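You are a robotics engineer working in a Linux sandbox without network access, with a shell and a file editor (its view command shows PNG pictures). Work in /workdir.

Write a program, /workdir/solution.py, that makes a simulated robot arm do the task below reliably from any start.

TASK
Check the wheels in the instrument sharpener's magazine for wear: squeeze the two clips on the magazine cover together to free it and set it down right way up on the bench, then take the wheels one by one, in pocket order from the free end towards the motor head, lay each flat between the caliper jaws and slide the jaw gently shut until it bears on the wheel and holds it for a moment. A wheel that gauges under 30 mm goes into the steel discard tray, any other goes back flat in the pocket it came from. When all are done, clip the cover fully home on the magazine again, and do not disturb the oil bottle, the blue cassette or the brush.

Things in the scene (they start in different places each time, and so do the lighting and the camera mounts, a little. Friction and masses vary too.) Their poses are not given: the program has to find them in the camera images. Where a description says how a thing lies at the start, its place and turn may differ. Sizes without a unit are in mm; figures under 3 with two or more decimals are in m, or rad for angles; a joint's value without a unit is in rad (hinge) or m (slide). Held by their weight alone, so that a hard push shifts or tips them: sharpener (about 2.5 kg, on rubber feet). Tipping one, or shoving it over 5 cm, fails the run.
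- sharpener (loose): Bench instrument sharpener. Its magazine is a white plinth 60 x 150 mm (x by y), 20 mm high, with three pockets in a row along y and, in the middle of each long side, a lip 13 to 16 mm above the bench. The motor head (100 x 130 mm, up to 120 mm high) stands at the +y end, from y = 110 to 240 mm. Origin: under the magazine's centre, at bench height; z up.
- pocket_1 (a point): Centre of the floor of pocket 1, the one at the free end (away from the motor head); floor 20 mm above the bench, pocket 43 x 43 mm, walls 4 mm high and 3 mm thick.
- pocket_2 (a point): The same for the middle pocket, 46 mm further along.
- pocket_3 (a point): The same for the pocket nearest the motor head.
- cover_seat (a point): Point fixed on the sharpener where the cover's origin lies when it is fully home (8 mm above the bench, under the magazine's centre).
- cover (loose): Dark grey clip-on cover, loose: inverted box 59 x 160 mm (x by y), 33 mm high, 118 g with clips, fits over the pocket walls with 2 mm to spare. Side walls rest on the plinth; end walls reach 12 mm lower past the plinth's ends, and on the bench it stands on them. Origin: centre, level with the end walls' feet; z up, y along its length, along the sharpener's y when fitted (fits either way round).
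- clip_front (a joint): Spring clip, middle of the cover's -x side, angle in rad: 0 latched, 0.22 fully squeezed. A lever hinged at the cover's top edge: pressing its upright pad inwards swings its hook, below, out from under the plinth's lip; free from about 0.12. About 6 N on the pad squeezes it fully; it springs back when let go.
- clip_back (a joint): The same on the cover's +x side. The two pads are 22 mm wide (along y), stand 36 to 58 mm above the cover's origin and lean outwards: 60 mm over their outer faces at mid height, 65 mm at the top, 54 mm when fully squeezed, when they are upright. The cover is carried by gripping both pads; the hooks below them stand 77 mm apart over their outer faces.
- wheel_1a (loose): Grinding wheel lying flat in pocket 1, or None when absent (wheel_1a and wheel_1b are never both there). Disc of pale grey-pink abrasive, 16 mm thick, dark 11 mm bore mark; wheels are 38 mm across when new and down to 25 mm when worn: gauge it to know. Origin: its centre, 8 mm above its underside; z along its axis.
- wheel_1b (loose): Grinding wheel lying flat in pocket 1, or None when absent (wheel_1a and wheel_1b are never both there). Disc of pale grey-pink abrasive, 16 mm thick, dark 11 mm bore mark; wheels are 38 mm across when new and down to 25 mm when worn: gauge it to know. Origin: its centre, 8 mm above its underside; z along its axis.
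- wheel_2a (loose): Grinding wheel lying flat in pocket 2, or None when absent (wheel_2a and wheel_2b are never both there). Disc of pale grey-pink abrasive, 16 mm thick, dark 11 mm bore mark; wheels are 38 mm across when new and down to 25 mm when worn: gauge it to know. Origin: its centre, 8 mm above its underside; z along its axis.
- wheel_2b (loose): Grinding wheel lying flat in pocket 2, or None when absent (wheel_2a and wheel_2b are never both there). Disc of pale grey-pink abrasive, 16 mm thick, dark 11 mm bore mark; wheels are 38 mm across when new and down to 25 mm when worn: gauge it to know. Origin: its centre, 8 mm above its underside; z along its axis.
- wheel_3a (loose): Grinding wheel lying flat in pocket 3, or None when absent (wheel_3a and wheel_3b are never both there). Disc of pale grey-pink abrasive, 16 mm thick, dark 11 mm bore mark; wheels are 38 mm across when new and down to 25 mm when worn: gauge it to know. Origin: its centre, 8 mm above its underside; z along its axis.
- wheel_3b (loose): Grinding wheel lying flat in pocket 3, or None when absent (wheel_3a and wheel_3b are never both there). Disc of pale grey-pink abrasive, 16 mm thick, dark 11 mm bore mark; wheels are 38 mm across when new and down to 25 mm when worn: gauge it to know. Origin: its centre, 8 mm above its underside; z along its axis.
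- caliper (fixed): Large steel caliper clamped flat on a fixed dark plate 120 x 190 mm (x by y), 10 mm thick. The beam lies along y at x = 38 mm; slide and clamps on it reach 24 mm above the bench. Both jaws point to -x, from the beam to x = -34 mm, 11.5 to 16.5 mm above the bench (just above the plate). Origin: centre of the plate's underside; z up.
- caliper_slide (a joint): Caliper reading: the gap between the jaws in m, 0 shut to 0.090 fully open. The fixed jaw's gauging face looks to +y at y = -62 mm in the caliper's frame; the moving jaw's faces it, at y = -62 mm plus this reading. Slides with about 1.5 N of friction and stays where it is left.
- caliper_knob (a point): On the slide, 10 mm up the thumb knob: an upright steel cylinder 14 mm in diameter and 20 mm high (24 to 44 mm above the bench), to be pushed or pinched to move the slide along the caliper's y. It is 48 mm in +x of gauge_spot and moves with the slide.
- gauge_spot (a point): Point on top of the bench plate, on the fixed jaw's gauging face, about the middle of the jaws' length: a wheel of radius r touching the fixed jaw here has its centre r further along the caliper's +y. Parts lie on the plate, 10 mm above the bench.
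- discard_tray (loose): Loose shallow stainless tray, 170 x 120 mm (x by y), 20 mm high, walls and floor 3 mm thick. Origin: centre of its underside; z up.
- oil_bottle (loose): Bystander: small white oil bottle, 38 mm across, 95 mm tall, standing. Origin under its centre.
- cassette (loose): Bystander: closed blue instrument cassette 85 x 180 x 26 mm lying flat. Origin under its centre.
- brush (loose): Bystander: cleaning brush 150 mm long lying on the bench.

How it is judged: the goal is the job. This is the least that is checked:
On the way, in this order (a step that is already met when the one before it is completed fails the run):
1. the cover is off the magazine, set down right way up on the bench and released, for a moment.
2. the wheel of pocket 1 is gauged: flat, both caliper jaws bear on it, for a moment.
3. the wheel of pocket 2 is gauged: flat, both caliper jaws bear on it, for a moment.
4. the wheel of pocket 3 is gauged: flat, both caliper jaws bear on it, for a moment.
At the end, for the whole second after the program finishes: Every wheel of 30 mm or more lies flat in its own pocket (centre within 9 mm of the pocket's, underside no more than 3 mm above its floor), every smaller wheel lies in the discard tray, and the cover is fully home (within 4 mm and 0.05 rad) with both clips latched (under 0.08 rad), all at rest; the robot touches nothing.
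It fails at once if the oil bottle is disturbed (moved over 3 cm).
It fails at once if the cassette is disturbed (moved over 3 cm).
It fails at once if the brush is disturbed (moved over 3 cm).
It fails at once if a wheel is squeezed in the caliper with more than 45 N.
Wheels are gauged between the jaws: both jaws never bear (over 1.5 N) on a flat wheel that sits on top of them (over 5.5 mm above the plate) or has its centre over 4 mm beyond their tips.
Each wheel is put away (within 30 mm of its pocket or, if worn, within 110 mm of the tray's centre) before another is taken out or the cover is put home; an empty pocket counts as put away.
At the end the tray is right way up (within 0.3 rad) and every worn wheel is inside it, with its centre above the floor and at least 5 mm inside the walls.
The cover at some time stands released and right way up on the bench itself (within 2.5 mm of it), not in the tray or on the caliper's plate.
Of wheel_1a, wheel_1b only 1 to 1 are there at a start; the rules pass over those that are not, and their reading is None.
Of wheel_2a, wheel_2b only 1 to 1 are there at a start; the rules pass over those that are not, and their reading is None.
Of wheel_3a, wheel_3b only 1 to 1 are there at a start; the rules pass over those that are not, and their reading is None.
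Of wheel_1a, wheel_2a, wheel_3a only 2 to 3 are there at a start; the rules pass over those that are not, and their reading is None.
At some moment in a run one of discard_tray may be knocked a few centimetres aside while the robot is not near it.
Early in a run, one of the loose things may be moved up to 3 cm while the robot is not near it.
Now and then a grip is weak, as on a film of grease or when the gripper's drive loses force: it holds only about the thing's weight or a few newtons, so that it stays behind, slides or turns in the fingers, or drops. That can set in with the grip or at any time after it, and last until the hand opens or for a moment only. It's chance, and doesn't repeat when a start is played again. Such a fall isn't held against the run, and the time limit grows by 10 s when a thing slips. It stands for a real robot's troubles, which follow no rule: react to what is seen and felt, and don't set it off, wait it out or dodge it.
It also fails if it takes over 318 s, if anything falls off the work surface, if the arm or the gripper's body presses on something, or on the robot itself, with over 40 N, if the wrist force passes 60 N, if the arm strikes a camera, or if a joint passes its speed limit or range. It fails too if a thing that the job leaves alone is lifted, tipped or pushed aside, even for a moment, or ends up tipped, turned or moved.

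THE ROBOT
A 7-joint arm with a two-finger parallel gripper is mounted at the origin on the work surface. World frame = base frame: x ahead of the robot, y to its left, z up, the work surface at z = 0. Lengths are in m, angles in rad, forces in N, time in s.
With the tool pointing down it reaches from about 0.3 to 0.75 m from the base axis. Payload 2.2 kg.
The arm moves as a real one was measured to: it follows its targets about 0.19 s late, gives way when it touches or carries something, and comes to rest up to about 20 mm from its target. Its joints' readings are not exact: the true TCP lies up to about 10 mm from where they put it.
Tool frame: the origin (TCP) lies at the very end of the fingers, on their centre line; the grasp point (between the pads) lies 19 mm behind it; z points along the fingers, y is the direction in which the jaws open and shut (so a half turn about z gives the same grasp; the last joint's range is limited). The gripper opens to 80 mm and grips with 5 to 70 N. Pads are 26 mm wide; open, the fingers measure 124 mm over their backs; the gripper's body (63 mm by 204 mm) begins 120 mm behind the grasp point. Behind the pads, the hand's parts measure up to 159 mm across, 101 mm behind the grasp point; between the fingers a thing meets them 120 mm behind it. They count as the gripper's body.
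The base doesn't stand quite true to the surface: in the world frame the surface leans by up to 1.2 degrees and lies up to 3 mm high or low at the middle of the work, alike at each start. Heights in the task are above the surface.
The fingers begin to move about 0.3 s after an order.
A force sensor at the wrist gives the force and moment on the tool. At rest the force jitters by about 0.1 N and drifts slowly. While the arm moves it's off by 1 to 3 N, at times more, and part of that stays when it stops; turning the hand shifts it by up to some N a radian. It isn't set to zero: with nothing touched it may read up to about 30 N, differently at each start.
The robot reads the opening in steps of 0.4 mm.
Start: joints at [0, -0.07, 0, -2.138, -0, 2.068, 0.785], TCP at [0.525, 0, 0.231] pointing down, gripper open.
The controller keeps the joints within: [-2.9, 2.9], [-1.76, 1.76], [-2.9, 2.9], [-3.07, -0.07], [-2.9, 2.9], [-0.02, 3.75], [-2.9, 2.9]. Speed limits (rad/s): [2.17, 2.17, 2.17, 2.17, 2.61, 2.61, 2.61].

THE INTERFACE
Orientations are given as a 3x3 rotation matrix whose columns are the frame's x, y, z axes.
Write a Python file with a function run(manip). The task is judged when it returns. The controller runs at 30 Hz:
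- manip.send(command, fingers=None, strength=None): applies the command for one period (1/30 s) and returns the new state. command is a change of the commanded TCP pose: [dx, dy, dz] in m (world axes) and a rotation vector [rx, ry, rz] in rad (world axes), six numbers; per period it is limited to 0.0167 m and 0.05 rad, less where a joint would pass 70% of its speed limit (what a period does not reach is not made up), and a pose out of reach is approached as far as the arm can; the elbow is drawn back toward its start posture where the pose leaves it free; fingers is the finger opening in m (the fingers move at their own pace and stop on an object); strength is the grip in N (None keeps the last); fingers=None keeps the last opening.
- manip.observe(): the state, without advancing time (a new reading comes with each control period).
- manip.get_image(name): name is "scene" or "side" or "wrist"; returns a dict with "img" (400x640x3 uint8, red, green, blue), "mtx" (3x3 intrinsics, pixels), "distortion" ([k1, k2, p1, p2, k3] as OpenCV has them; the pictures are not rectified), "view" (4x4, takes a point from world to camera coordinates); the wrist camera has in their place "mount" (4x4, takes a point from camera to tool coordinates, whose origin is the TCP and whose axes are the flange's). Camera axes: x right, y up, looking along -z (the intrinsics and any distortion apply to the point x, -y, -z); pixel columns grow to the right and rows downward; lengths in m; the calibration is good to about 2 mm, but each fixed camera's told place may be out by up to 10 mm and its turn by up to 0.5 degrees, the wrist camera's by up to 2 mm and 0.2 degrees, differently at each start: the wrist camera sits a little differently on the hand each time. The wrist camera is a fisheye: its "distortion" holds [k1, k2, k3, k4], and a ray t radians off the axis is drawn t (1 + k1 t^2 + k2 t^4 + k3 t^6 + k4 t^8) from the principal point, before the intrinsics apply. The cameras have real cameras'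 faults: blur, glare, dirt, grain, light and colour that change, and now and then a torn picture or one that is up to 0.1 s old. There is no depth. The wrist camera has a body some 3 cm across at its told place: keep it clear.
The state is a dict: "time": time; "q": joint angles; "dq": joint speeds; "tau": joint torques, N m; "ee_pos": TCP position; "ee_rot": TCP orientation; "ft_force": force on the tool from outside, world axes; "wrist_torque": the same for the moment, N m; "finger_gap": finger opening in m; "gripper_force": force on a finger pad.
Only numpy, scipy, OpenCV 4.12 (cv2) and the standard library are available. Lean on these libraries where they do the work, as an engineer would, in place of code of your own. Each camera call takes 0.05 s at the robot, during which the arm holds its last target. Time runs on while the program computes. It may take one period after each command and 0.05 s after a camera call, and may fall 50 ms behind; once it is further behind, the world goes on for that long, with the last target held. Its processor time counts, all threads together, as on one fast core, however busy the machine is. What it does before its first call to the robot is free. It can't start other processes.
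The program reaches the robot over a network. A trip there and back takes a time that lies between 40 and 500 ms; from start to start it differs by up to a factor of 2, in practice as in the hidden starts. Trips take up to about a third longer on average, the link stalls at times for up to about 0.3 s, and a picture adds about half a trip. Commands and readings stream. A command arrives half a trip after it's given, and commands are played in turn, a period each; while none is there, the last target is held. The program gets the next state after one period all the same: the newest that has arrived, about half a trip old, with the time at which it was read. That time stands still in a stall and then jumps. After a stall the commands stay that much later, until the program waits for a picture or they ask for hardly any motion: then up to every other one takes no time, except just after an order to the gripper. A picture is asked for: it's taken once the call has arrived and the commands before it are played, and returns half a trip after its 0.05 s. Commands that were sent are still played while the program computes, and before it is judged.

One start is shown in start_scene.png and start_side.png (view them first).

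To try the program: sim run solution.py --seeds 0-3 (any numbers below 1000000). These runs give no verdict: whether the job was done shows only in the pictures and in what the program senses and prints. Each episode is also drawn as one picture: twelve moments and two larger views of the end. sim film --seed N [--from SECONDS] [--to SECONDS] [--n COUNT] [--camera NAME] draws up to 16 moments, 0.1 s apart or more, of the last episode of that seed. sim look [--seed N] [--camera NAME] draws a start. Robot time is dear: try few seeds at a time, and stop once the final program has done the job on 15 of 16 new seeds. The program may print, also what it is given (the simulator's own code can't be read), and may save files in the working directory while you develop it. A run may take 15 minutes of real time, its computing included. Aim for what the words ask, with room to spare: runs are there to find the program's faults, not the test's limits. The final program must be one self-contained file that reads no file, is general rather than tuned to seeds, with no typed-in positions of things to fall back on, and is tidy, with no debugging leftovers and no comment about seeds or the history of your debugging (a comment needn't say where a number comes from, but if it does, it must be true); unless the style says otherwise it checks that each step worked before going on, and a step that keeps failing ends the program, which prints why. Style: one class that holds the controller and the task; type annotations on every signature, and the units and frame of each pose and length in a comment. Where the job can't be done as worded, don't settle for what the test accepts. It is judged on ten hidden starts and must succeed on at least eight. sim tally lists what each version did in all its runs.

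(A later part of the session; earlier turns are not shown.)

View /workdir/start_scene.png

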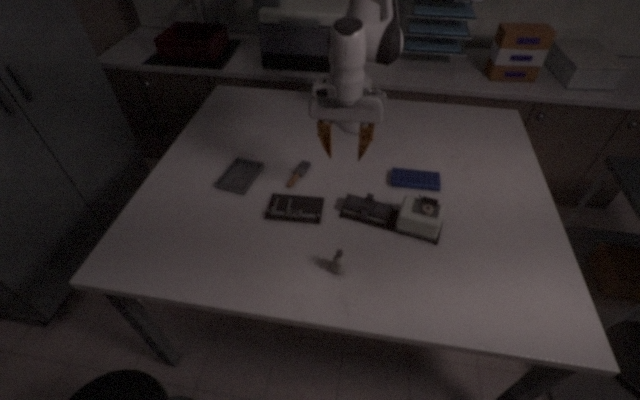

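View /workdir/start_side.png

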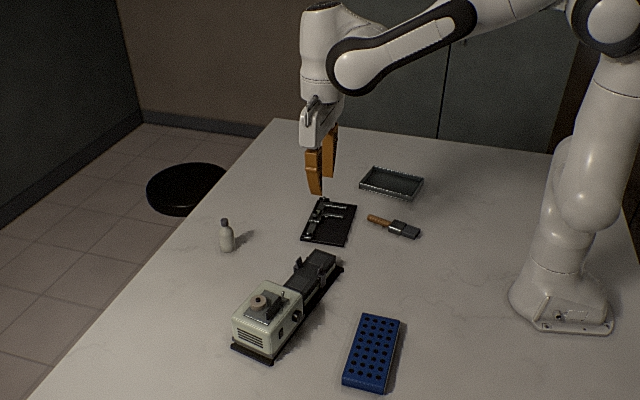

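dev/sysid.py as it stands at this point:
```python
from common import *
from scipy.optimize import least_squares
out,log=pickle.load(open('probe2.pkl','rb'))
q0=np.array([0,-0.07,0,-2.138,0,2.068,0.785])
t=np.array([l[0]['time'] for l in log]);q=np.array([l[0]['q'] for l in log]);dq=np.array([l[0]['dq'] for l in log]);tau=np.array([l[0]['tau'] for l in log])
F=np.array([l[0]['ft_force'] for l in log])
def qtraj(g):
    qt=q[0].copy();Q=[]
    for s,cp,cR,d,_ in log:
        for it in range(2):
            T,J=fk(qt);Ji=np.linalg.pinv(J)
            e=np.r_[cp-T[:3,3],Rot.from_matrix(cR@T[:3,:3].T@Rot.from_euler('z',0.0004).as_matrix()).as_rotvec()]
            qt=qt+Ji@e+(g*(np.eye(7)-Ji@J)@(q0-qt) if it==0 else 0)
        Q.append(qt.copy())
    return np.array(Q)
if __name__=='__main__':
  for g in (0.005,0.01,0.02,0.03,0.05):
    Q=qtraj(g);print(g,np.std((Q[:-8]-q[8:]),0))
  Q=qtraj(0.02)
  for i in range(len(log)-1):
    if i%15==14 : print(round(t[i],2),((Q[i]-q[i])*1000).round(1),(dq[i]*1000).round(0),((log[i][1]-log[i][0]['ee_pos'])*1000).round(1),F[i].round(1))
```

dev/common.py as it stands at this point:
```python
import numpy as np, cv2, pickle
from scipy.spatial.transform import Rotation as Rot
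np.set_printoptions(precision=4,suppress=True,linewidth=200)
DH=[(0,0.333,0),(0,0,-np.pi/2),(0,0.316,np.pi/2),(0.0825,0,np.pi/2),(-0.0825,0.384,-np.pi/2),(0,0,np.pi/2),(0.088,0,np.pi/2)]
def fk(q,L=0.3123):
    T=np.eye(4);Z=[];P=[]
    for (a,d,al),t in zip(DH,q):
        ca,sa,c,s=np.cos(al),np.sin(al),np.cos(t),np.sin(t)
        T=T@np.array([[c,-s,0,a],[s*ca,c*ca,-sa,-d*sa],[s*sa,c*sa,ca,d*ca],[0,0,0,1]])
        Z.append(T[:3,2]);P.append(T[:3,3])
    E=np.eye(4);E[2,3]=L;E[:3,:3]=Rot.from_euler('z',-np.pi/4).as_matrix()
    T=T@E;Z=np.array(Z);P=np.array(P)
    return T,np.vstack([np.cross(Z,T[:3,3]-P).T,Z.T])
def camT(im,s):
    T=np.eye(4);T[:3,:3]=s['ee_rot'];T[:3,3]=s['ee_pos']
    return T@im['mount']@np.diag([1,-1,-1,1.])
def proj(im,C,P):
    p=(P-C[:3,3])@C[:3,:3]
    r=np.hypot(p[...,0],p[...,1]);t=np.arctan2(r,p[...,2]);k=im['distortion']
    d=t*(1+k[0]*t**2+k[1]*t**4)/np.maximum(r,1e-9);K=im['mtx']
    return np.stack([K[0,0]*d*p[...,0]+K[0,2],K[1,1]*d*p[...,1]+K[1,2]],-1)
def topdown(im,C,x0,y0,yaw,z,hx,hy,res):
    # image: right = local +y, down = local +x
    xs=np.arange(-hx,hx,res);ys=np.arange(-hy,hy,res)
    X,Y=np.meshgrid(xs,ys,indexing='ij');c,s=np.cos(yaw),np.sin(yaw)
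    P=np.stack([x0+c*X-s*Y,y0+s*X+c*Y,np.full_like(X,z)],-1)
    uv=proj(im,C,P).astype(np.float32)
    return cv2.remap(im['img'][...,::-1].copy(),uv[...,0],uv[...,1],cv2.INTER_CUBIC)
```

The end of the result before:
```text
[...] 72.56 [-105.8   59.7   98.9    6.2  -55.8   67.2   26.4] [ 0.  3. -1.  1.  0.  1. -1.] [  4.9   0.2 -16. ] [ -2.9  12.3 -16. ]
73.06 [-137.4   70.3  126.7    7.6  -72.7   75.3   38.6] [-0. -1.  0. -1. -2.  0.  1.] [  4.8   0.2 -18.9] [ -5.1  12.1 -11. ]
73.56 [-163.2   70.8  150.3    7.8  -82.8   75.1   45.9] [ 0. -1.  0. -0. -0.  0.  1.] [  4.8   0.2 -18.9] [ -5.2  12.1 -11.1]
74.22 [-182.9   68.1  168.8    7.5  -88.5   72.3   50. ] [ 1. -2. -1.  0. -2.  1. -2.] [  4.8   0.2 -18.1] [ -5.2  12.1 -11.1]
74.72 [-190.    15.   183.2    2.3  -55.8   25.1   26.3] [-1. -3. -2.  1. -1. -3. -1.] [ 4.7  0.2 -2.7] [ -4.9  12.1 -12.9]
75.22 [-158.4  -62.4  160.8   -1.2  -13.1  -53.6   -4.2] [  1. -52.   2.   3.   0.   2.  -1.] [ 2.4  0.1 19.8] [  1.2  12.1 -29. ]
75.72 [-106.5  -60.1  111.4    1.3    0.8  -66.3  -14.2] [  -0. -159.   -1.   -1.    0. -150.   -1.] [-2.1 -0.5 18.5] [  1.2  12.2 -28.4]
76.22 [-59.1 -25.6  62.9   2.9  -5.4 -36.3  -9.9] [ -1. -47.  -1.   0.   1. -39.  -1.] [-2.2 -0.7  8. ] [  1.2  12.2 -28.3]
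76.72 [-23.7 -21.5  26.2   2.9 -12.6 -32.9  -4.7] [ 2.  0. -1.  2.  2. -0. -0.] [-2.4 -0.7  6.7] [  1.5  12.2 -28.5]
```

```bash
cd /workdir/dev; cat > sysid2.py <<'E'
from sysid import *
def qtraj(g,w):
    qt=q[0].copy();Q=[]
    for s,cp,cR,d,_ in log:
        T,J=fk(qt);Ji=np.linalg.pinv(J)
        e=np.r_[cp-T[:3,3],Rot.from_matrix(cR@T[:3,:3].T@Rot.from_euler('z',0.0004).as_matrix()).as_rotvec()]
        qt=qt+Ji@e+g*(np.eye(7)-Ji@J)@(w*(q0-qt))
        Q.append(qt.copy())
    return np.array(Q)
if __name__=='__main__':
 for w in ([0,0,1,0,0,0,0],[1,1,1,1,0,0,0],[0,0,1,0,1,0,0],[1,1,1,1,1,1,0],[0,1,1,1,1,1,0]):
  for g in (0.005,0.01,0.0167,0.033):
    Q=qtraj(g,np.array(w));print(w,g,np.std((Q[:-8]-q[8:]),0))
E
python3 sysid2.py
```

```text
[0, 0, 1, 0, 0, 0, 0] 0.005 [0.0471 0.0217 0.0504 0.0201 0.0156 0.0272 0.021 ]
[0, 0, 1, 0, 0, 0, 0] 0.01 [0.0288 0.0219 0.0309 0.0202 0.0125 0.0272 0.0215]
[0, 0, 1, 0, 0, 0, 0] 0.0167 [0.0141 0.022  0.0148 0.0202 0.0112 0.0272 0.0219]
[0, 0, 1, 0, 0, 0, 0] 0.033 [0.0165 0.0221 0.0163 0.0202 0.0123 0.0271 0.023 ]
[1, 1, 1, 1, 0, 0, 0] 0.005 [0.1044 0.021  0.11   0.02   0.0442 0.0278 0.0316]
[1, 1, 1, 1, 0, 0, 0] 0.01 [0.1081 0.0209 0.1143 0.02   0.0475 0.028  0.033 ]
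[1, 1, 1, 1, 0, 0, 0] 0.0167 [0.1069 0.0209 0.1132 0.0201 0.0488 0.028  0.0341]
[1, 1, 1, 1, 0, 0, 0] 0.033 [0.1051 0.021  0.1113 0.0201 0.0496 0.028  0.0354]
[0, 0, 1, 0, 1, 0, 0] 0.005 [0.0452 0.0217 0.0484 0.0201 0.0152 0.0272 0.0209]
[0, 0, 1, 0, 1, 0, 0] 0.01 [0.0261 0.0219 0.0281 0.0201 0.0122 0.0272 0.0214]
[0, 0, 1, 0, 1, 0, 0] 0.0167 [0.011  0.022  0.0114 0.0202 0.0112 0.0272 0.022 ]
[0, 0, 1, 0, 1, 0, 0] 0.033 [0.019  0.0221 0.0191 0.0202 0.0132 0.0271 0.0234]
[1, 1, 1, 1, 1, 1, 0] 0.005 [0.0997 0.021  0.1051 0.0201 0.042  0.0278 0.0305]
[1, 1, 1, 1, 1, 1, 0] 0.01 [0.1012 0.0209 0.1071 0.0201 0.0445 0.0279 0.0316]
[1, 1, 1, 1, 1, 1, 0] 0.0167 [0.0996 0.0209 0.1054 0.0201 0.0454 0.0279 0.0326]
[1, 1, 1, 1, 1, 1, 0] 0.033 [0.098  0.021  0.1038 0.0201 0.0459 0.0278 0.0338]
[0, 1, 1, 1, 1, 1, 0] 0.005 [0.0448 0.0217 0.048  0.0201 0.0149 0.0272 0.0208]
[0, 1, 1, 1, 1, 1, 0] 0.01 [0.0253 0.0219 0.0272 0.0201 0.0119 0.0272 0.0214]
[0, 1, 1, 1, 1, 1, 0] 0.0167 [0.0098 0.022  0.0099 0.0202 0.0111 0.0272 0.0221]
[0, 1, 1, 1, 1, 1, 0] 0.033 [0.02   0.0221 0.0201 0.0202 0.0134 0.0271 0.0236]
```

```bash
cd /workdir/dev; cat > sysid3.py <<'E'
from sysid2 import *
Q=qtraj(0.02,np.array([0,1,1,1,1,1,0]));print(np.std((Q[:-8]-q[8:]),0))
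seg=np.array([l[4] for l in log])
def frames(q):
    T=np.eye(4);o=[]
    for (a,d,al),t in zip(DH,q):
        ca,sa,c,s=np.cos(al),np.sin(al),np.cos(t),np.sin(t)
        T=T@np.array([[c,-s,0,a],[s*ca,c*ca,-sa,-d*sa],[s*sa,c*sa,ca,d*ca],[0,0,0,1]]);o.append(T)
    return o
def greg(q):
    fr=frames(q);Y=np.zeros((7,28));g=np.array([0,0,9.81])
    for l in range(7):
        for j in range(l+1):
            z=fr[j][:3,2];w=np.cross(g,z)
            Y[j,4*l]=w@(fr[l][:3,3]-fr[j][:3,3]);Y[j,4*l+1:4*l+4]=w@fr[l][:3,:3]
    return Y
idx=[i for i in range(30,2120,2) if seg[i-12]==seg[i]]
G={i:greg(q[i]) for i in idx}
for L in (0.107,0.3123):
 JJ={i:fk(q[i],L)[1] for i in idx}
 for d in (2,3,4,5):
  A=[];b=[]
  for i in idx:
    J=JJ[i];e=Q[i-d]-q[i];v=dq[i]
    A.append(np.c_[np.diag(e),J[:3].T@J[:3]@e,J[3:].T@J[3:]@e,-np.diag(v),-J[:3].T@J[:3]@v,-J[3:].T@J[3:]@v,np.eye(7),G[i]]);b.append(tau[i])
  A=np.vstack(A);b=np.concatenate(b);x=np.linalg.lstsq(A,b,rcond=1e-6)[0]
  print(L,d,np.std((A@x-b).reshape(-1,7),0),'\n  K',x[:9].round(1),'D',x[9:18].round(1),x[18:25].round(2))
E
python3 sysid3.py
```

```text
[0.0075 0.0221 0.0066 0.0202 0.0114 0.0271 0.0224]
0.107 2 [0.2637 0.2029 0.2471 0.2005 0.1613 0.1378 0.2216] 
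  K [ 34.2  33.6  46.5  24.6  38.2  26.2   9.6 260.6   5.5] D [ 5.5  8.   4.6  6.4  6.5  3.7  1.5 44.1  1.3] [ -0.15  46.09  -0.18 -44.82   0.2  -40.28  -0.13]
0.107 3 [0.2294 0.1501 0.2281 0.1449 0.1442 0.108  0.2119] 
  K [ 37.6  33.1  45.7  25.2  38.4  26.1   9.1 306.3   7.4] D [ 5.1  7.5  2.7  6.1  5.5  3.   1.2 43.2  1.4] [ -0.19  52.41  -0.2  -51.18   0.31 -48.02  -0.13]
0.107 4 [0.2061 0.1155 0.2185 0.1103 0.1359 0.0881 0.2072] 
  K [ 40.8  33.   44.2  25.3  38.3  25.9   8.5 338.4   8.9] D [ 4.5  7.   0.6  5.5  4.4  2.3  0.8 37.6  1.4] [ -0.21  62.98  -0.22 -61.92   0.39 -59.46  -0.13]
0.107 5 [0.2036 0.119  0.2212 0.1176 0.1352 0.0814 0.2069] 
  K [ 43.3  33.6  42.7  25.2  38.3  25.6   8.  352.1   9.7] D [ 3.6  6.5 -1.3  4.8  3.1  1.4  0.5 27.9  1.2] [ -0.22  74.82  -0.23 -74.08   0.43 -71.58  -0.12]
0.3123 2 [0.3228 0.2271 0.2412 0.3172 0.1798 0.1743 0.2198] 
  K [ 40.8  45.7  50.5  30.   40.2  25.6  12.  122.6   2.1] D [ 6.9  9.5  4.6  8.   7.   3.   2.1 17.3  0.5] [ -0.03  81.47  -0.04 -81.05   0.07 -72.02  -0.16]
0.3123 3 [0.3146 0.1916 0.2317 0.2952 0.1643 0.1652 0.2084] 
  K [ 43.4  47.5  50.8  32.3  40.8  25.4  12.3 133.9   2.8] D [ 6.2  8.9  2.9  8.   6.   2.3  1.7 15.1  0.6] [ -0.04  89.7   -0.04 -89.83   0.13 -81.26  -0.16]
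0.3123 4 [0.3125 0.1758 0.2296 0.2844 0.1552 0.1614 0.2018] 
  K [ 45.4  48.9  50.4  33.9  40.8  25.2  12.3 140.2   3.3] D [ 5.1  8.1  1.   7.5  4.9  1.6  1.4 11.5  0.6] [ -0.04  98.45  -0.04 -99.19   0.16 -90.73  -0.16]
0.3123 5 [0.316  0.1844 0.2337 0.2872 0.1519 0.1609 0.1997] 
  K [ 46.7  49.9  49.7  34.7  40.6  25.   12.3 141.2   3.6] D [ 3.9  6.9 -0.9  6.7  3.5  0.8  1.   7.1  0.5] [  -0.04  106.19   -0.04 -107.55    0.17  -98.87   -0.16]
```

```bash
cd /workdir/dev; cat > sysid4.py <<'E'
from sysid2 import *
Q=qtraj(0.02,np.array([0,1,1,1,1,1,0]))
seg=np.array([l[4] for l in log])
Kq=np.diag([40,30,50,25,35,25,10.]);Kx=np.diag([400,400,400,15,15,15.]);Dq=np.diag([4,6,5,5,3,2,1.]);Dx=np.diag([37,37,37,2,2,2.])
idx=[i for i in range(30,2120) if seg[i-8]==seg[i]]
for d in (4,5):
  T=[];V=[]
  for i in idx:
    J=fk(q[i],0.107)[1];v=dq[i]
    T.append((Kq+J.T@Kx@J)@(Q[i-d]-q[i])-(Dq+J.T@Dx@J)@v);V.append(v)
  T=np.array(T);V=np.array(V);print('delay',d)
  for j in range(7):
    print(j+1,end=' ')
    for lo,hi in ((-2,-.15),(-.15,-.05),(-.05,-.012),(.012,.05),(.05,.15),(.15,2)):
        m=(V[:,j]>lo)&(V[:,j]<hi)
        print('%6.2f±%.2f'%(np.median(T[m,j]),np.std(T[m,j])) if m.sum()>3 else '     -     ',end=' ')
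    m=abs(V[:,j])<0.005;print(' stuck',np.percentile(T[m,j],[1,50,99]))
img=np.full((7*200,1900,3),255,np.uint8)
for j in range(7):
    cv2.line(img,(0,j*200+100),(1900,j*200+100),(200,200,200))
    sc=40 if j<4 else 90
    for k,i in enumerate(idx):
        c=(0,0,255) if V[k,j]>0.008 else (255,0,0) if V[k,j]<-0.008 else (0,0,0)
        cv2.circle(img,(int(i*0.89),int(j*200+100-T[k,j]*sc)),1,c,-1)
cv2.imwrite('m1.png',img)
E
python3 sysid4.py
```

View /workdir/dev/m1.png

```text
delay 4
1  -1.04±0.50  -0.48±0.63  -0.37±0.52   0.49±0.34   1.07±0.81   1.85±0.64  stuck [-1.0494  0.3987  1.067 ]
2  -2.47±0.50  -2.11±0.58  -1.91±0.45   0.36±0.43   0.05±0.54   0.53±0.83  stuck [-2.6268 -0.0684  4.4491]
3      -       -0.94±0.53  -0.02±0.45   0.79±0.26   0.93±0.21   1.25±0.10  stuck [-2.6037  0.5342  1.2492]
4  -1.15±0.31  -0.63±0.22  -0.51±0.27   1.37±0.19   1.46±0.23   1.61±0.27  stuck [-1.2584  0.8275  1.4817]
5      -       -1.06±0.16  -0.91±0.09   0.59±0.10   0.57±0.10   0.77±0.08  stuck [-1.0325 -0.2357  0.8602]
6      -       -0.77±0.11  -0.72±0.13   0.88±0.11   0.80±0.13   0.91±0.14  stuck [-0.9875  0.1334  1.5103]
7  -0.48±0.09  -0.33±0.05  -0.32±0.04   0.59±0.04   0.63±0.05   0.72±0.83  stuck [-0.349   0.1606  0.615 ]
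delay 5
1   0.32±0.52  -0.20±0.60  -0.35±0.36   0.46±0.26   1.09±0.51  -0.03±0.28  stuck [-0.7143  0.3942  0.9651]
2  -2.31±0.44  -2.02±0.48  -1.82±0.41   0.28±0.38  -0.10±0.46   0.17±0.75  stuck [-2.6184 -0.0687  4.3459]
3      -       -0.08±0.40   0.07±0.31   0.69±0.24   0.26±0.38  -0.85±0.26  stuck [-2.1505  0.5108  0.9607]
4  -0.32±0.11  -0.44±0.17  -0.45±0.23   1.28±0.11   1.31±0.12   1.15±0.14  stuck [-1.2189  0.8314  1.4736]
5      -       -0.92±0.19  -0.84±0.12   0.44±0.14   0.35±0.14   0.48±0.02  stuck [-1.0306 -0.2254  0.8487]
6      -       -0.69±0.11  -0.71±0.13   0.89±0.09   0.79±0.12   0.86±0.06  stuck [-0.9873  0.1395  1.4925]
7  -0.02±0.16  -0.30±0.03  -0.31±0.02   0.58±0.03   0.57±0.04   0.28±0.81  stuck [-0.3468  0.1647  0.6138]
```

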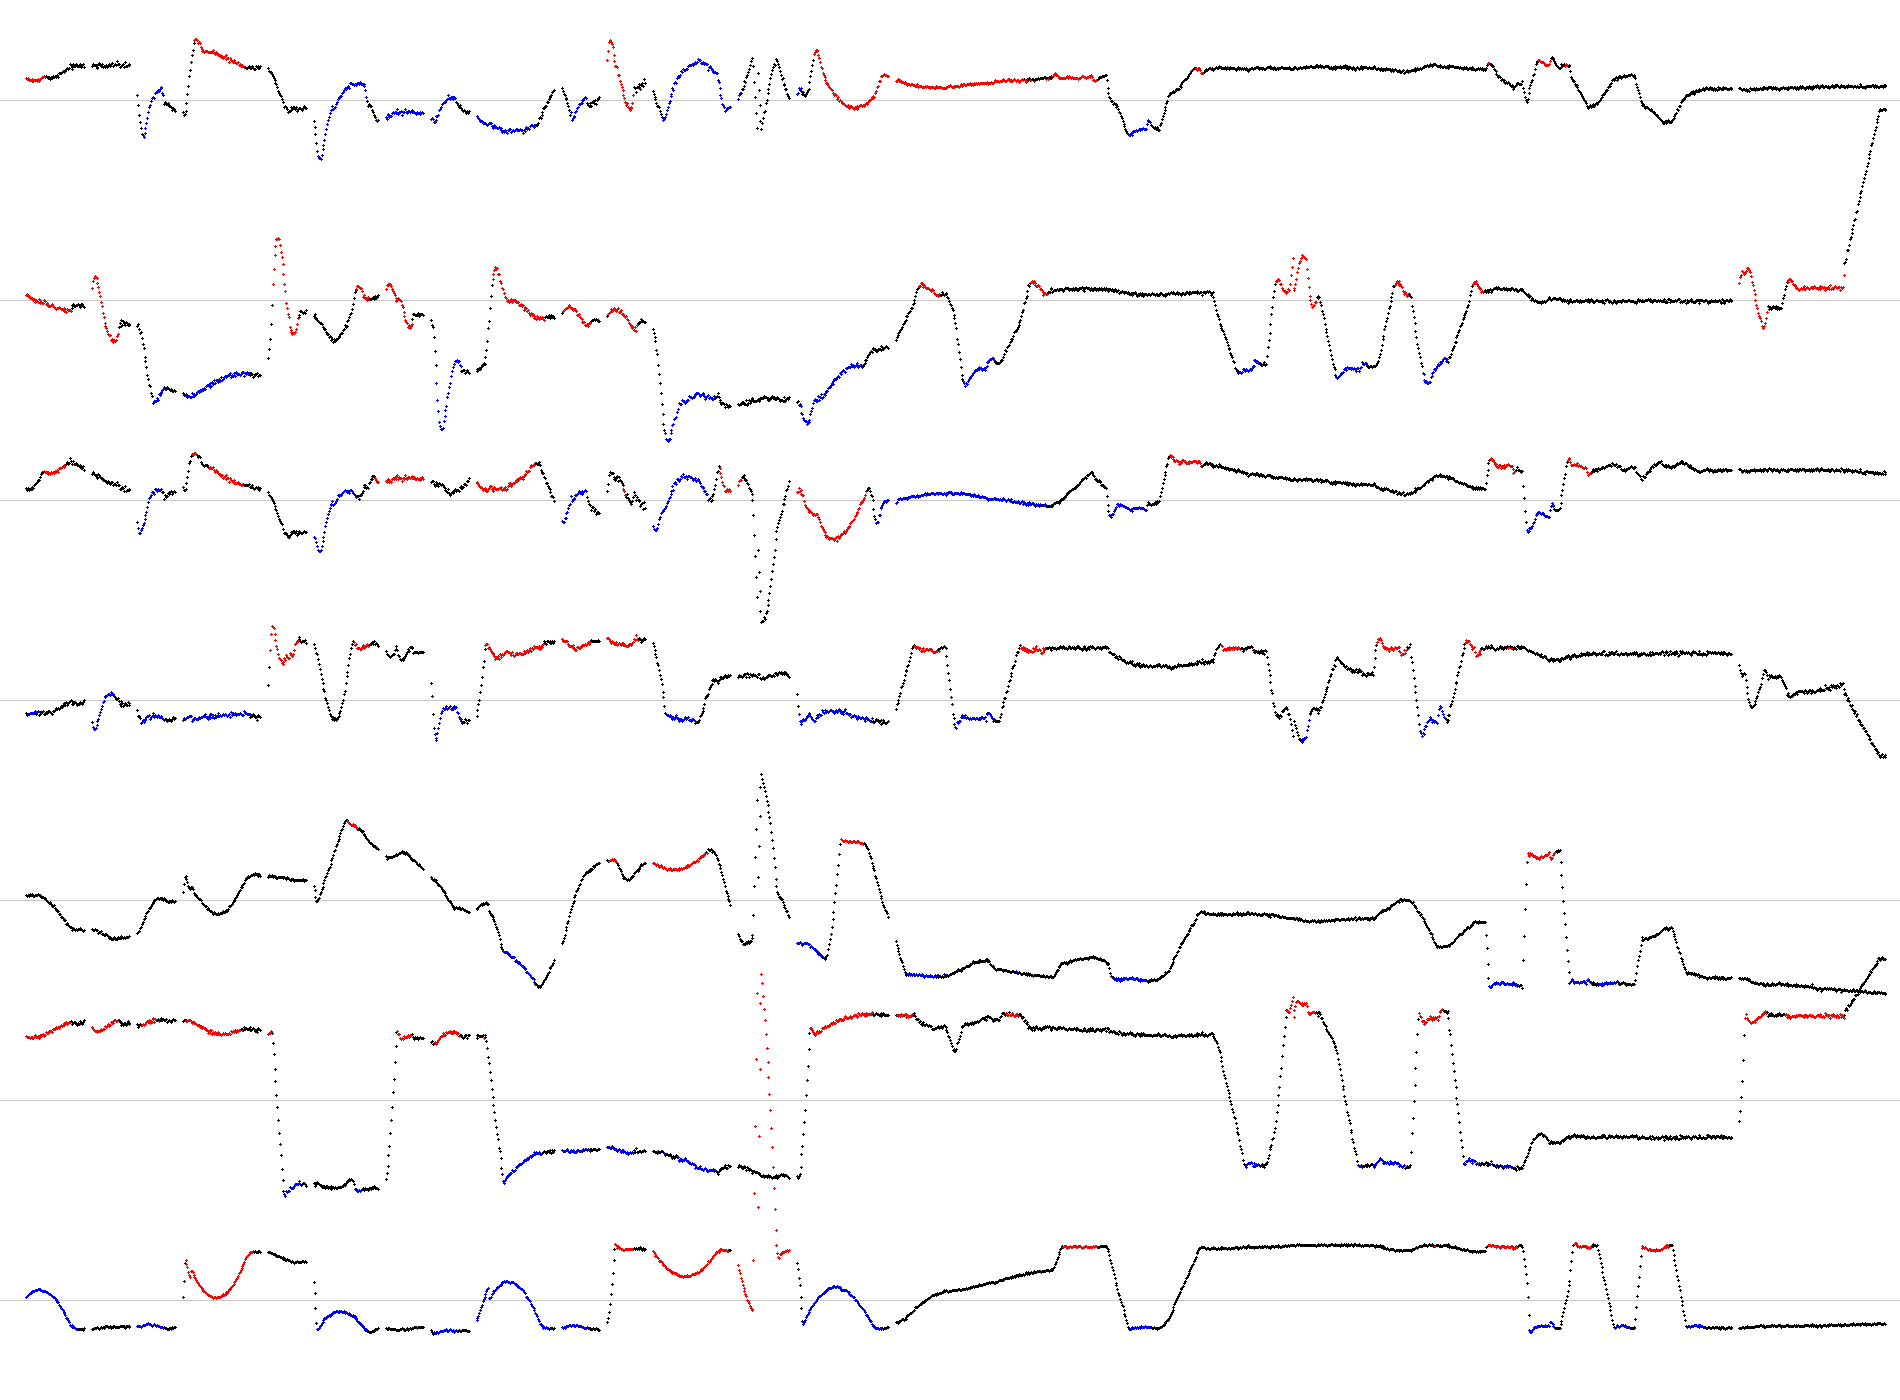

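```bash
cd /workdir/dev; cat > armsim.py <<'E'
from common import *
from collections import deque
Kq=np.diag([40,30,50,25,35,25,10.]);Kx=np.diag([400,400,400,15,15,15.]);Dq=np.diag([4,6,5,5,3,2,1.]);Dx=np.diag([37,37,37,2,2,2.])
MS=[4.97,0.647,3.228,3.588,1.226,1.667,1.7]
CM=[(0.004,0.002,-0.048),(-0.003,-0.029,0.003),(0.0275,0.039,-0.0665),(-0.053,0.104,0.027),(-0.012,0.041,-0.038),(0.06,-0.014,-0.01),(0.005,-0.002,0.12)]
def mass(q):
    T=np.eye(4);Z=[];P=[];M=np.eye(7)*0.1
    for l,((a,d,al),t) in enumerate(zip(DH,q)):
        ca,sa,c,s=np.cos(al),np.sin(al),np.cos(t),np.sin(t)
        T=T@np.array([[c,-s,0,a],[s*ca,c*ca,-sa,-d*sa],[s*sa,c*sa,ca,d*ca],[0,0,0,1]]);Z.append(T[:3,2]);P.append(T[:3,3])
        Jv=np.cross(np.array(Z),T[:3,:3]@CM[l]+T[:3,3]-np.array(P));M[:l+1,:l+1]+=MS[l]*Jv@Jv.T+0.015*np.array(Z)@np.array(Z).T
    return M
class Sim:
    def __init__(s,up=2,down=2,f=None,b=None):
        s.q0=np.array([0,-0.0667,0,-2.1376,0,2.068,0.785]);s.q=s.q0.copy();s.qt=s.q.copy();s.v=np.zeros(7);s.t=0
        s.f=np.array([0.6,1.0,0.6,0.85,0.7,0.8,0.45]) if f is None else f
        s.b=np.array([0.05,-0.8,0.35,0.45,-0.2,0.1,0.14]) if b is None else b
        s.cq=deque([np.zeros(6)]*up);s.sq=deque([s.state()]*(down+1),maxlen=down+1);s.fr=np.zeros(7);s.load=np.zeros(6);s.log=[]
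    def state(s):
        T,J=fk(s.q);return dict(time=s.t,q=s.q.copy(),dq=s.v.copy(),ee_pos=T[:3,3],ee_rot=T[:3,:3],ft_force=np.zeros(3),wrist_torque=np.zeros(3),finger_gap=0.08,gripper_force=0.)
    def observe(s): return s.sq[0]
    def send(s,c,fingers=None,strength=None):
        s.cq.append(np.array(c));c=s.cq.popleft()
        T,J=fk(s.qt);Ji=np.linalg.pinv(J);p=T[:3,3]+c[:3];R=Rot.from_rotvec(c[3:]).as_matrix()@T[:3,:3]
        s.qt=s.qt+Ji@c+0.02*(np.eye(7)-Ji@J)@(np.array([0,1,1,1,1,1,0])*(s.q0-s.qt))
        T,J=fk(s.qt);s.qt=s.qt+Ji@np.r_[p-T[:3,3],Rot.from_matrix(R@T[:3,:3].T).as_rotvec()]
        Jf=fk(s.q,0.107)[1];K=Kq+Jf.T@Kx@Jf;D=Dq+Jf.T@Dx@Jf;h=1/120;M=mass(s.q);A=np.linalg.inv(M+h*D)
        for k in range(4):
            v=A@(M@s.v+h*(K@(s.qt-s.q)-s.b+J.T@s.load+s.fr))
            for it in range(4):
                for j in range(7):
                    n=min(max(s.fr[j]-v[j]/(A[j,j]*h),-s.f[j]),s.f[j]);v+=A[:,j]*h*(n-s.fr[j]);s.fr[j]=n
            s.v=v;s.q=s.q+h*v
        s.t+=1/30;s.sq.append(s.state());s.log.append(s.sq[-1]);return s.sq[0]
if __name__=='__main__':
    out,log=pickle.load(open('probe2.pkl','rb'))
    for up in (1,2,3):
      S=Sim(up,2);E=[];last=0
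      for s,cp,cR,d,n in log[:2100]:
        if n!=last:
            for k in range(5):S.send(np.zeros(6))
        last=n
        E.append(S.send(d)['ee_pos']-s['ee_pos'])
      E=np.array(E)*1000;print(up,E[:850].std(0),E[1100:].std(0),E[1100:].mean(0))
E
python3 armsim.py
cat > ctl.py <<'E'
from armsim import *
import sys
R0=np.diag([1.,-1,-1])
def Rm(c): return (Rot.from_rotvec([c[3],c[4],0])*Rot.from_euler('z',c[5])).as_matrix()@R0
def pose(s):
    R=s['ee_rot'];yaw=np.arctan2(R[1,0],R[0,0])
    return np.r_[s['ee_pos'],R[1,2],-R[0,2],yaw]
class C:
    def __init__(s,m,G=200,ki=1.5,fs=0.9,kp=0.3,dz=3e-4,nd=4,lag=0.17,gv=1.0):
        s.__dict__.update(locals());s.st=m.observe();s.ref=pose(s.st);s.cmd=s.ref.copy();s.exp=s.ref.copy();s.h=deque([s.ref.copy()]*nd,maxlen=nd)
        s.sg=np.zeros(7);s.b=np.array([0.05,-0.8,0.35,0.45,-0.2,0.1,0.14])*0.5;s.f=np.array([0.6,1.0,0.6,0.85,0.7,0.8,0.45])*fs
    def tick(s,ref):
        dt=1/30;q=s.st['q'];J=fk(q)[1];Jf=fk(q,0.107)[1];K=Kq+Jf.T@Kx@Jf;Ji=np.linalg.pinv(J)
        v=(ref-s.ref)/dt;s.ref=ref.copy();ve=(s.h[0]-s.exp)/s.lag;s.exp+=ve*dt;s.h.append(ref.copy())
        calm=1/(1+(np.linalg.norm(ve[:3])/0.03)**2+(ve[5]/0.15)**2)
        e=(s.exp-pose(s.st))*calm;d=Ji@e;d=d-np.clip(d,-s.dz,s.dz)
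        n=s.sg+s.G*dt*(d+s.gv*Ji@v);s.sg=np.clip(n,-1,1)
        s.b+=s.ki*dt*(K@d)*(s.sg*d>0.98*abs(d))
        c=ref+J@np.linalg.solve(K,s.f*s.sg+s.b)+s.kp*e
        s.st=s.m.send(np.r_[c[:3]-s.cmd[:3],Rot.from_matrix(Rm(c)@Rm(s.cmd).T).as_rotvec()]);s.cmd=c
    def move(s,b,T):
        a=s.ref.copy();n=int(T*30);E=[]
        for i in range(1,n+1):
            t=i/n;s.tick(a+(b-a)*t*t*(3-2*t));E.append(pose(s.m.state())-b)
        return np.array(E)
def trial(seed,verbose=False,**k):
    r=np.random.default_rng(seed)
    S=Sim(r.integers(1,4),r.integers(1,4));S.f*=r.uniform(0.8,1.2,7);S.b+=r.normal(0,0.2,7)
    c=C(S,**k);res=[]
    for n in range(3):
        p=np.r_[r.uniform(0.42,0.62),r.uniform(-0.25,0.25),0.08,0,0,1.57+r.uniform(-.4,.4)]
        c.move(p,2.5);c.move(p,0.5)
        for dz,T in ((-0.03,0.8),(0,0.3),(-0.02,0.8)):
            p=p+np.r_[r.normal(0,0.002,2)*(dz!=-0.02),dz,0,0,0];E0=c.move(p,T);E=c.move(p,1.5)
            h=np.linalg.norm(E[:,:2],axis=1)*1000
            res.append([h[10],h[20],h[-1],abs(E[20,2])*1000,abs(E[20,5])*1000,np.linalg.norm(E[20,3:5])*1000,np.linalg.norm(E0[:,:2],axis=1).max()*1000 if dz==-0.02 else np.nan])
            if verbose: print((E[::6,:3]*1000).round(1).tolist())
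    return res
def ev(k):
    R=np.vstack([trial(i,**k) for i in range(5)]);return k,np.nanmean(R,0).round(2),np.nanpercentile(R,92,axis=0).round(2)
if __name__=='__main__':
    from multiprocessing import Pool
    with Pool(4) as p:
        for r in p.imap(ev,eval(sys.argv[1])): print(*r)
E
export OMP_NUM_THREADS=1; time python3 ctl.py "[dict(G=1e-9,fs=0,ki=0,kp=0),{},dict(G=600),dict(G=2000),dict(G=600,fs=0.7),dict(G=2000,fs=0.7),dict(G=600,kp=0.8),dict(G=600,kp=0.8,fs=0.7,ki=3),dict(G=2000,kp=0.8,fs=0.7,ki=3),dict(G=600,ki=0.7),dict(G=600,gv=0.3),dict(G=2000,gv=0.2,fs=0.8)]"
```

```text
1 [3.2902 3.4428 1.7372] [0.5179 0.6511 1.5859] [-0.0118  0.1563 -0.664 ]
2 [2.0021 1.9791 1.1909] [0.4007 0.4998 1.3327] [-0.0167  0.1582 -0.5766]
3 [0.8185 0.9617 0.7815] [0.3146 0.3881 1.1615] [-0.0207  0.16   -0.4897]
multiprocessing.pool.RemoteTraceback: 
"""
Traceback (most recent call last):
  File "/workdir/dev/ctl.py", line 40, in ev
    R=np.vstack([trial(i,**k) for i in range(5)]);return k,np.nanmean(R,0).round(2),np.nanpercentile(R,92,axis=0).round(2)
                 ~~~~~^^^^^^^
  File "/workdir/dev/ctl.py", line 28, in trial
    S=Sim(r.integers(1,4),r.integers(1,4));S.f*=r.uniform(0.8,1.2,7);S.b+=r.normal(0,0.2,7)
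  File "/workdir/dev/armsim.py", line 18, in __init__
    s.cq=deque([np.zeros(6)]*up);s.sq=deque([s.state()]*(down+1),maxlen=down+1);s.fr=np.zeros(7);s.load=np.zeros(6);s.log=[]
                                      ~~~~~^^^^^^^^^^^^^^^^^^^^^^^^^^^^^^^^^^^^
TypeError: an integer is required
"""

The above exception was the direct cause of the following exception:

Traceback (most recent call last):
  File "/workdir/dev/ctl.py", line 44, in <module>
    for r in p.imap(ev,eval(sys.argv[1])): print(*r)
             ~~~~~~^^^^^^^^^^^^^^^^^^^^^^
TypeError: an integer is required

real	0m0.417s
user	0m0.373s
sys	0m0.070s
```

```bash
cd /workdir/dev; sed -i 's/Sim(r.integers(1,4),r.integers(1,4))/Sim(int(r.integers(2,5)),int(r.integers(1,4)))/; s/nd=4/nd=5/' ctl.py; export OMP_NUM_THREADS=1; time python3 ctl.py "[dict(G=1e-9,fs=0,ki=0,kp=0),{},dict(G=600),dict(G=2000),dict(G=600,fs=0.7),dict(G=2000,fs=0.7),dict(G=600,kp=0.8),dict(G=600,kp=0.8,fs=0.7,ki=3),dict(G=2000,kp=0.8,fs=0.7,ki=3),dict(G=600,ki=0.7),dict(G=600,gv=0.3),dict(G=2000,gv=0.2,fs=0.8)]"
```

```text
{'G': 1e-09, 'fs': 0, 'ki': 0, 'kp': 0} [ 5.75  5.7   5.71  1.61 14.06 16.63  5.94] [ 8.86  8.78  8.85  3.68 24.27 21.39  8.84]
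{} [1.42 1.16 0.94 1.68 1.71 2.97 1.06] [2.23 2.   1.89 2.85 3.86 5.54 1.48]
{'G': 600} [1.31 1.08 0.64 1.12 1.78 2.37 1.21] [2.18 1.83 1.19 2.33 3.9  4.78 2.13]
{'G': 2000} [1.38 0.98 0.63 0.73 1.19 2.38 1.26] [2.05 1.78 1.11 1.77 3.3  4.4  2.13]
{'G': 600, 'fs': 0.7} [1.39 0.95 0.62 0.8  1.49 2.41 1.35] [2.54 1.88 1.41 2.   3.46 4.12 2.08]
{'G': 2000, 'fs': 0.7} [1.34 0.76 0.52 0.51 1.78 2.2  1.41] [2.32 1.39 1.14 1.19 3.9  4.   2.55]
{'G': 600, 'kp': 0.8} [1.29 1.04 0.62 1.15 2.   2.35 1.28] [2.06 1.89 1.36 2.3  4.45 4.72 1.7 ]
{'G': 600, 'kp': 0.8, 'fs': 0.7, 'ki': 3} [1.15 0.99 0.66 1.   1.45 2.21 1.55] [2.29 1.89 1.14 2.23 3.19 3.86 2.54]
{'G': 2000, 'kp': 0.8, 'fs': 0.7, 'ki': 3} [1.16 1.45 0.71 1.05 1.76 3.29 1.68] [2.02 2.72 1.52 2.56 4.6  6.92 2.67]
{'G': 600, 'ki': 0.7} [1.28 1.06 0.61 1.1  1.47 2.36 1.12] [2.16 1.89 1.22 2.19 3.85 4.59 1.7 ]
{'G': 600, 'gv': 0.3} [1.11 0.85 0.58 1.11 1.73 2.06 0.98] [2.02 1.67 0.96 2.2  4.23 4.08 1.58]
{'G': 2000, 'gv': 0.2, 'fs': 0.8} [1.15 0.8  0.46 0.61 1.4  2.32 1.09] [1.91 1.41 1.07 1.38 3.98 4.17 1.6 ]

real	0m19.240s
user	1m15.059s
sys	0m0.137s
```

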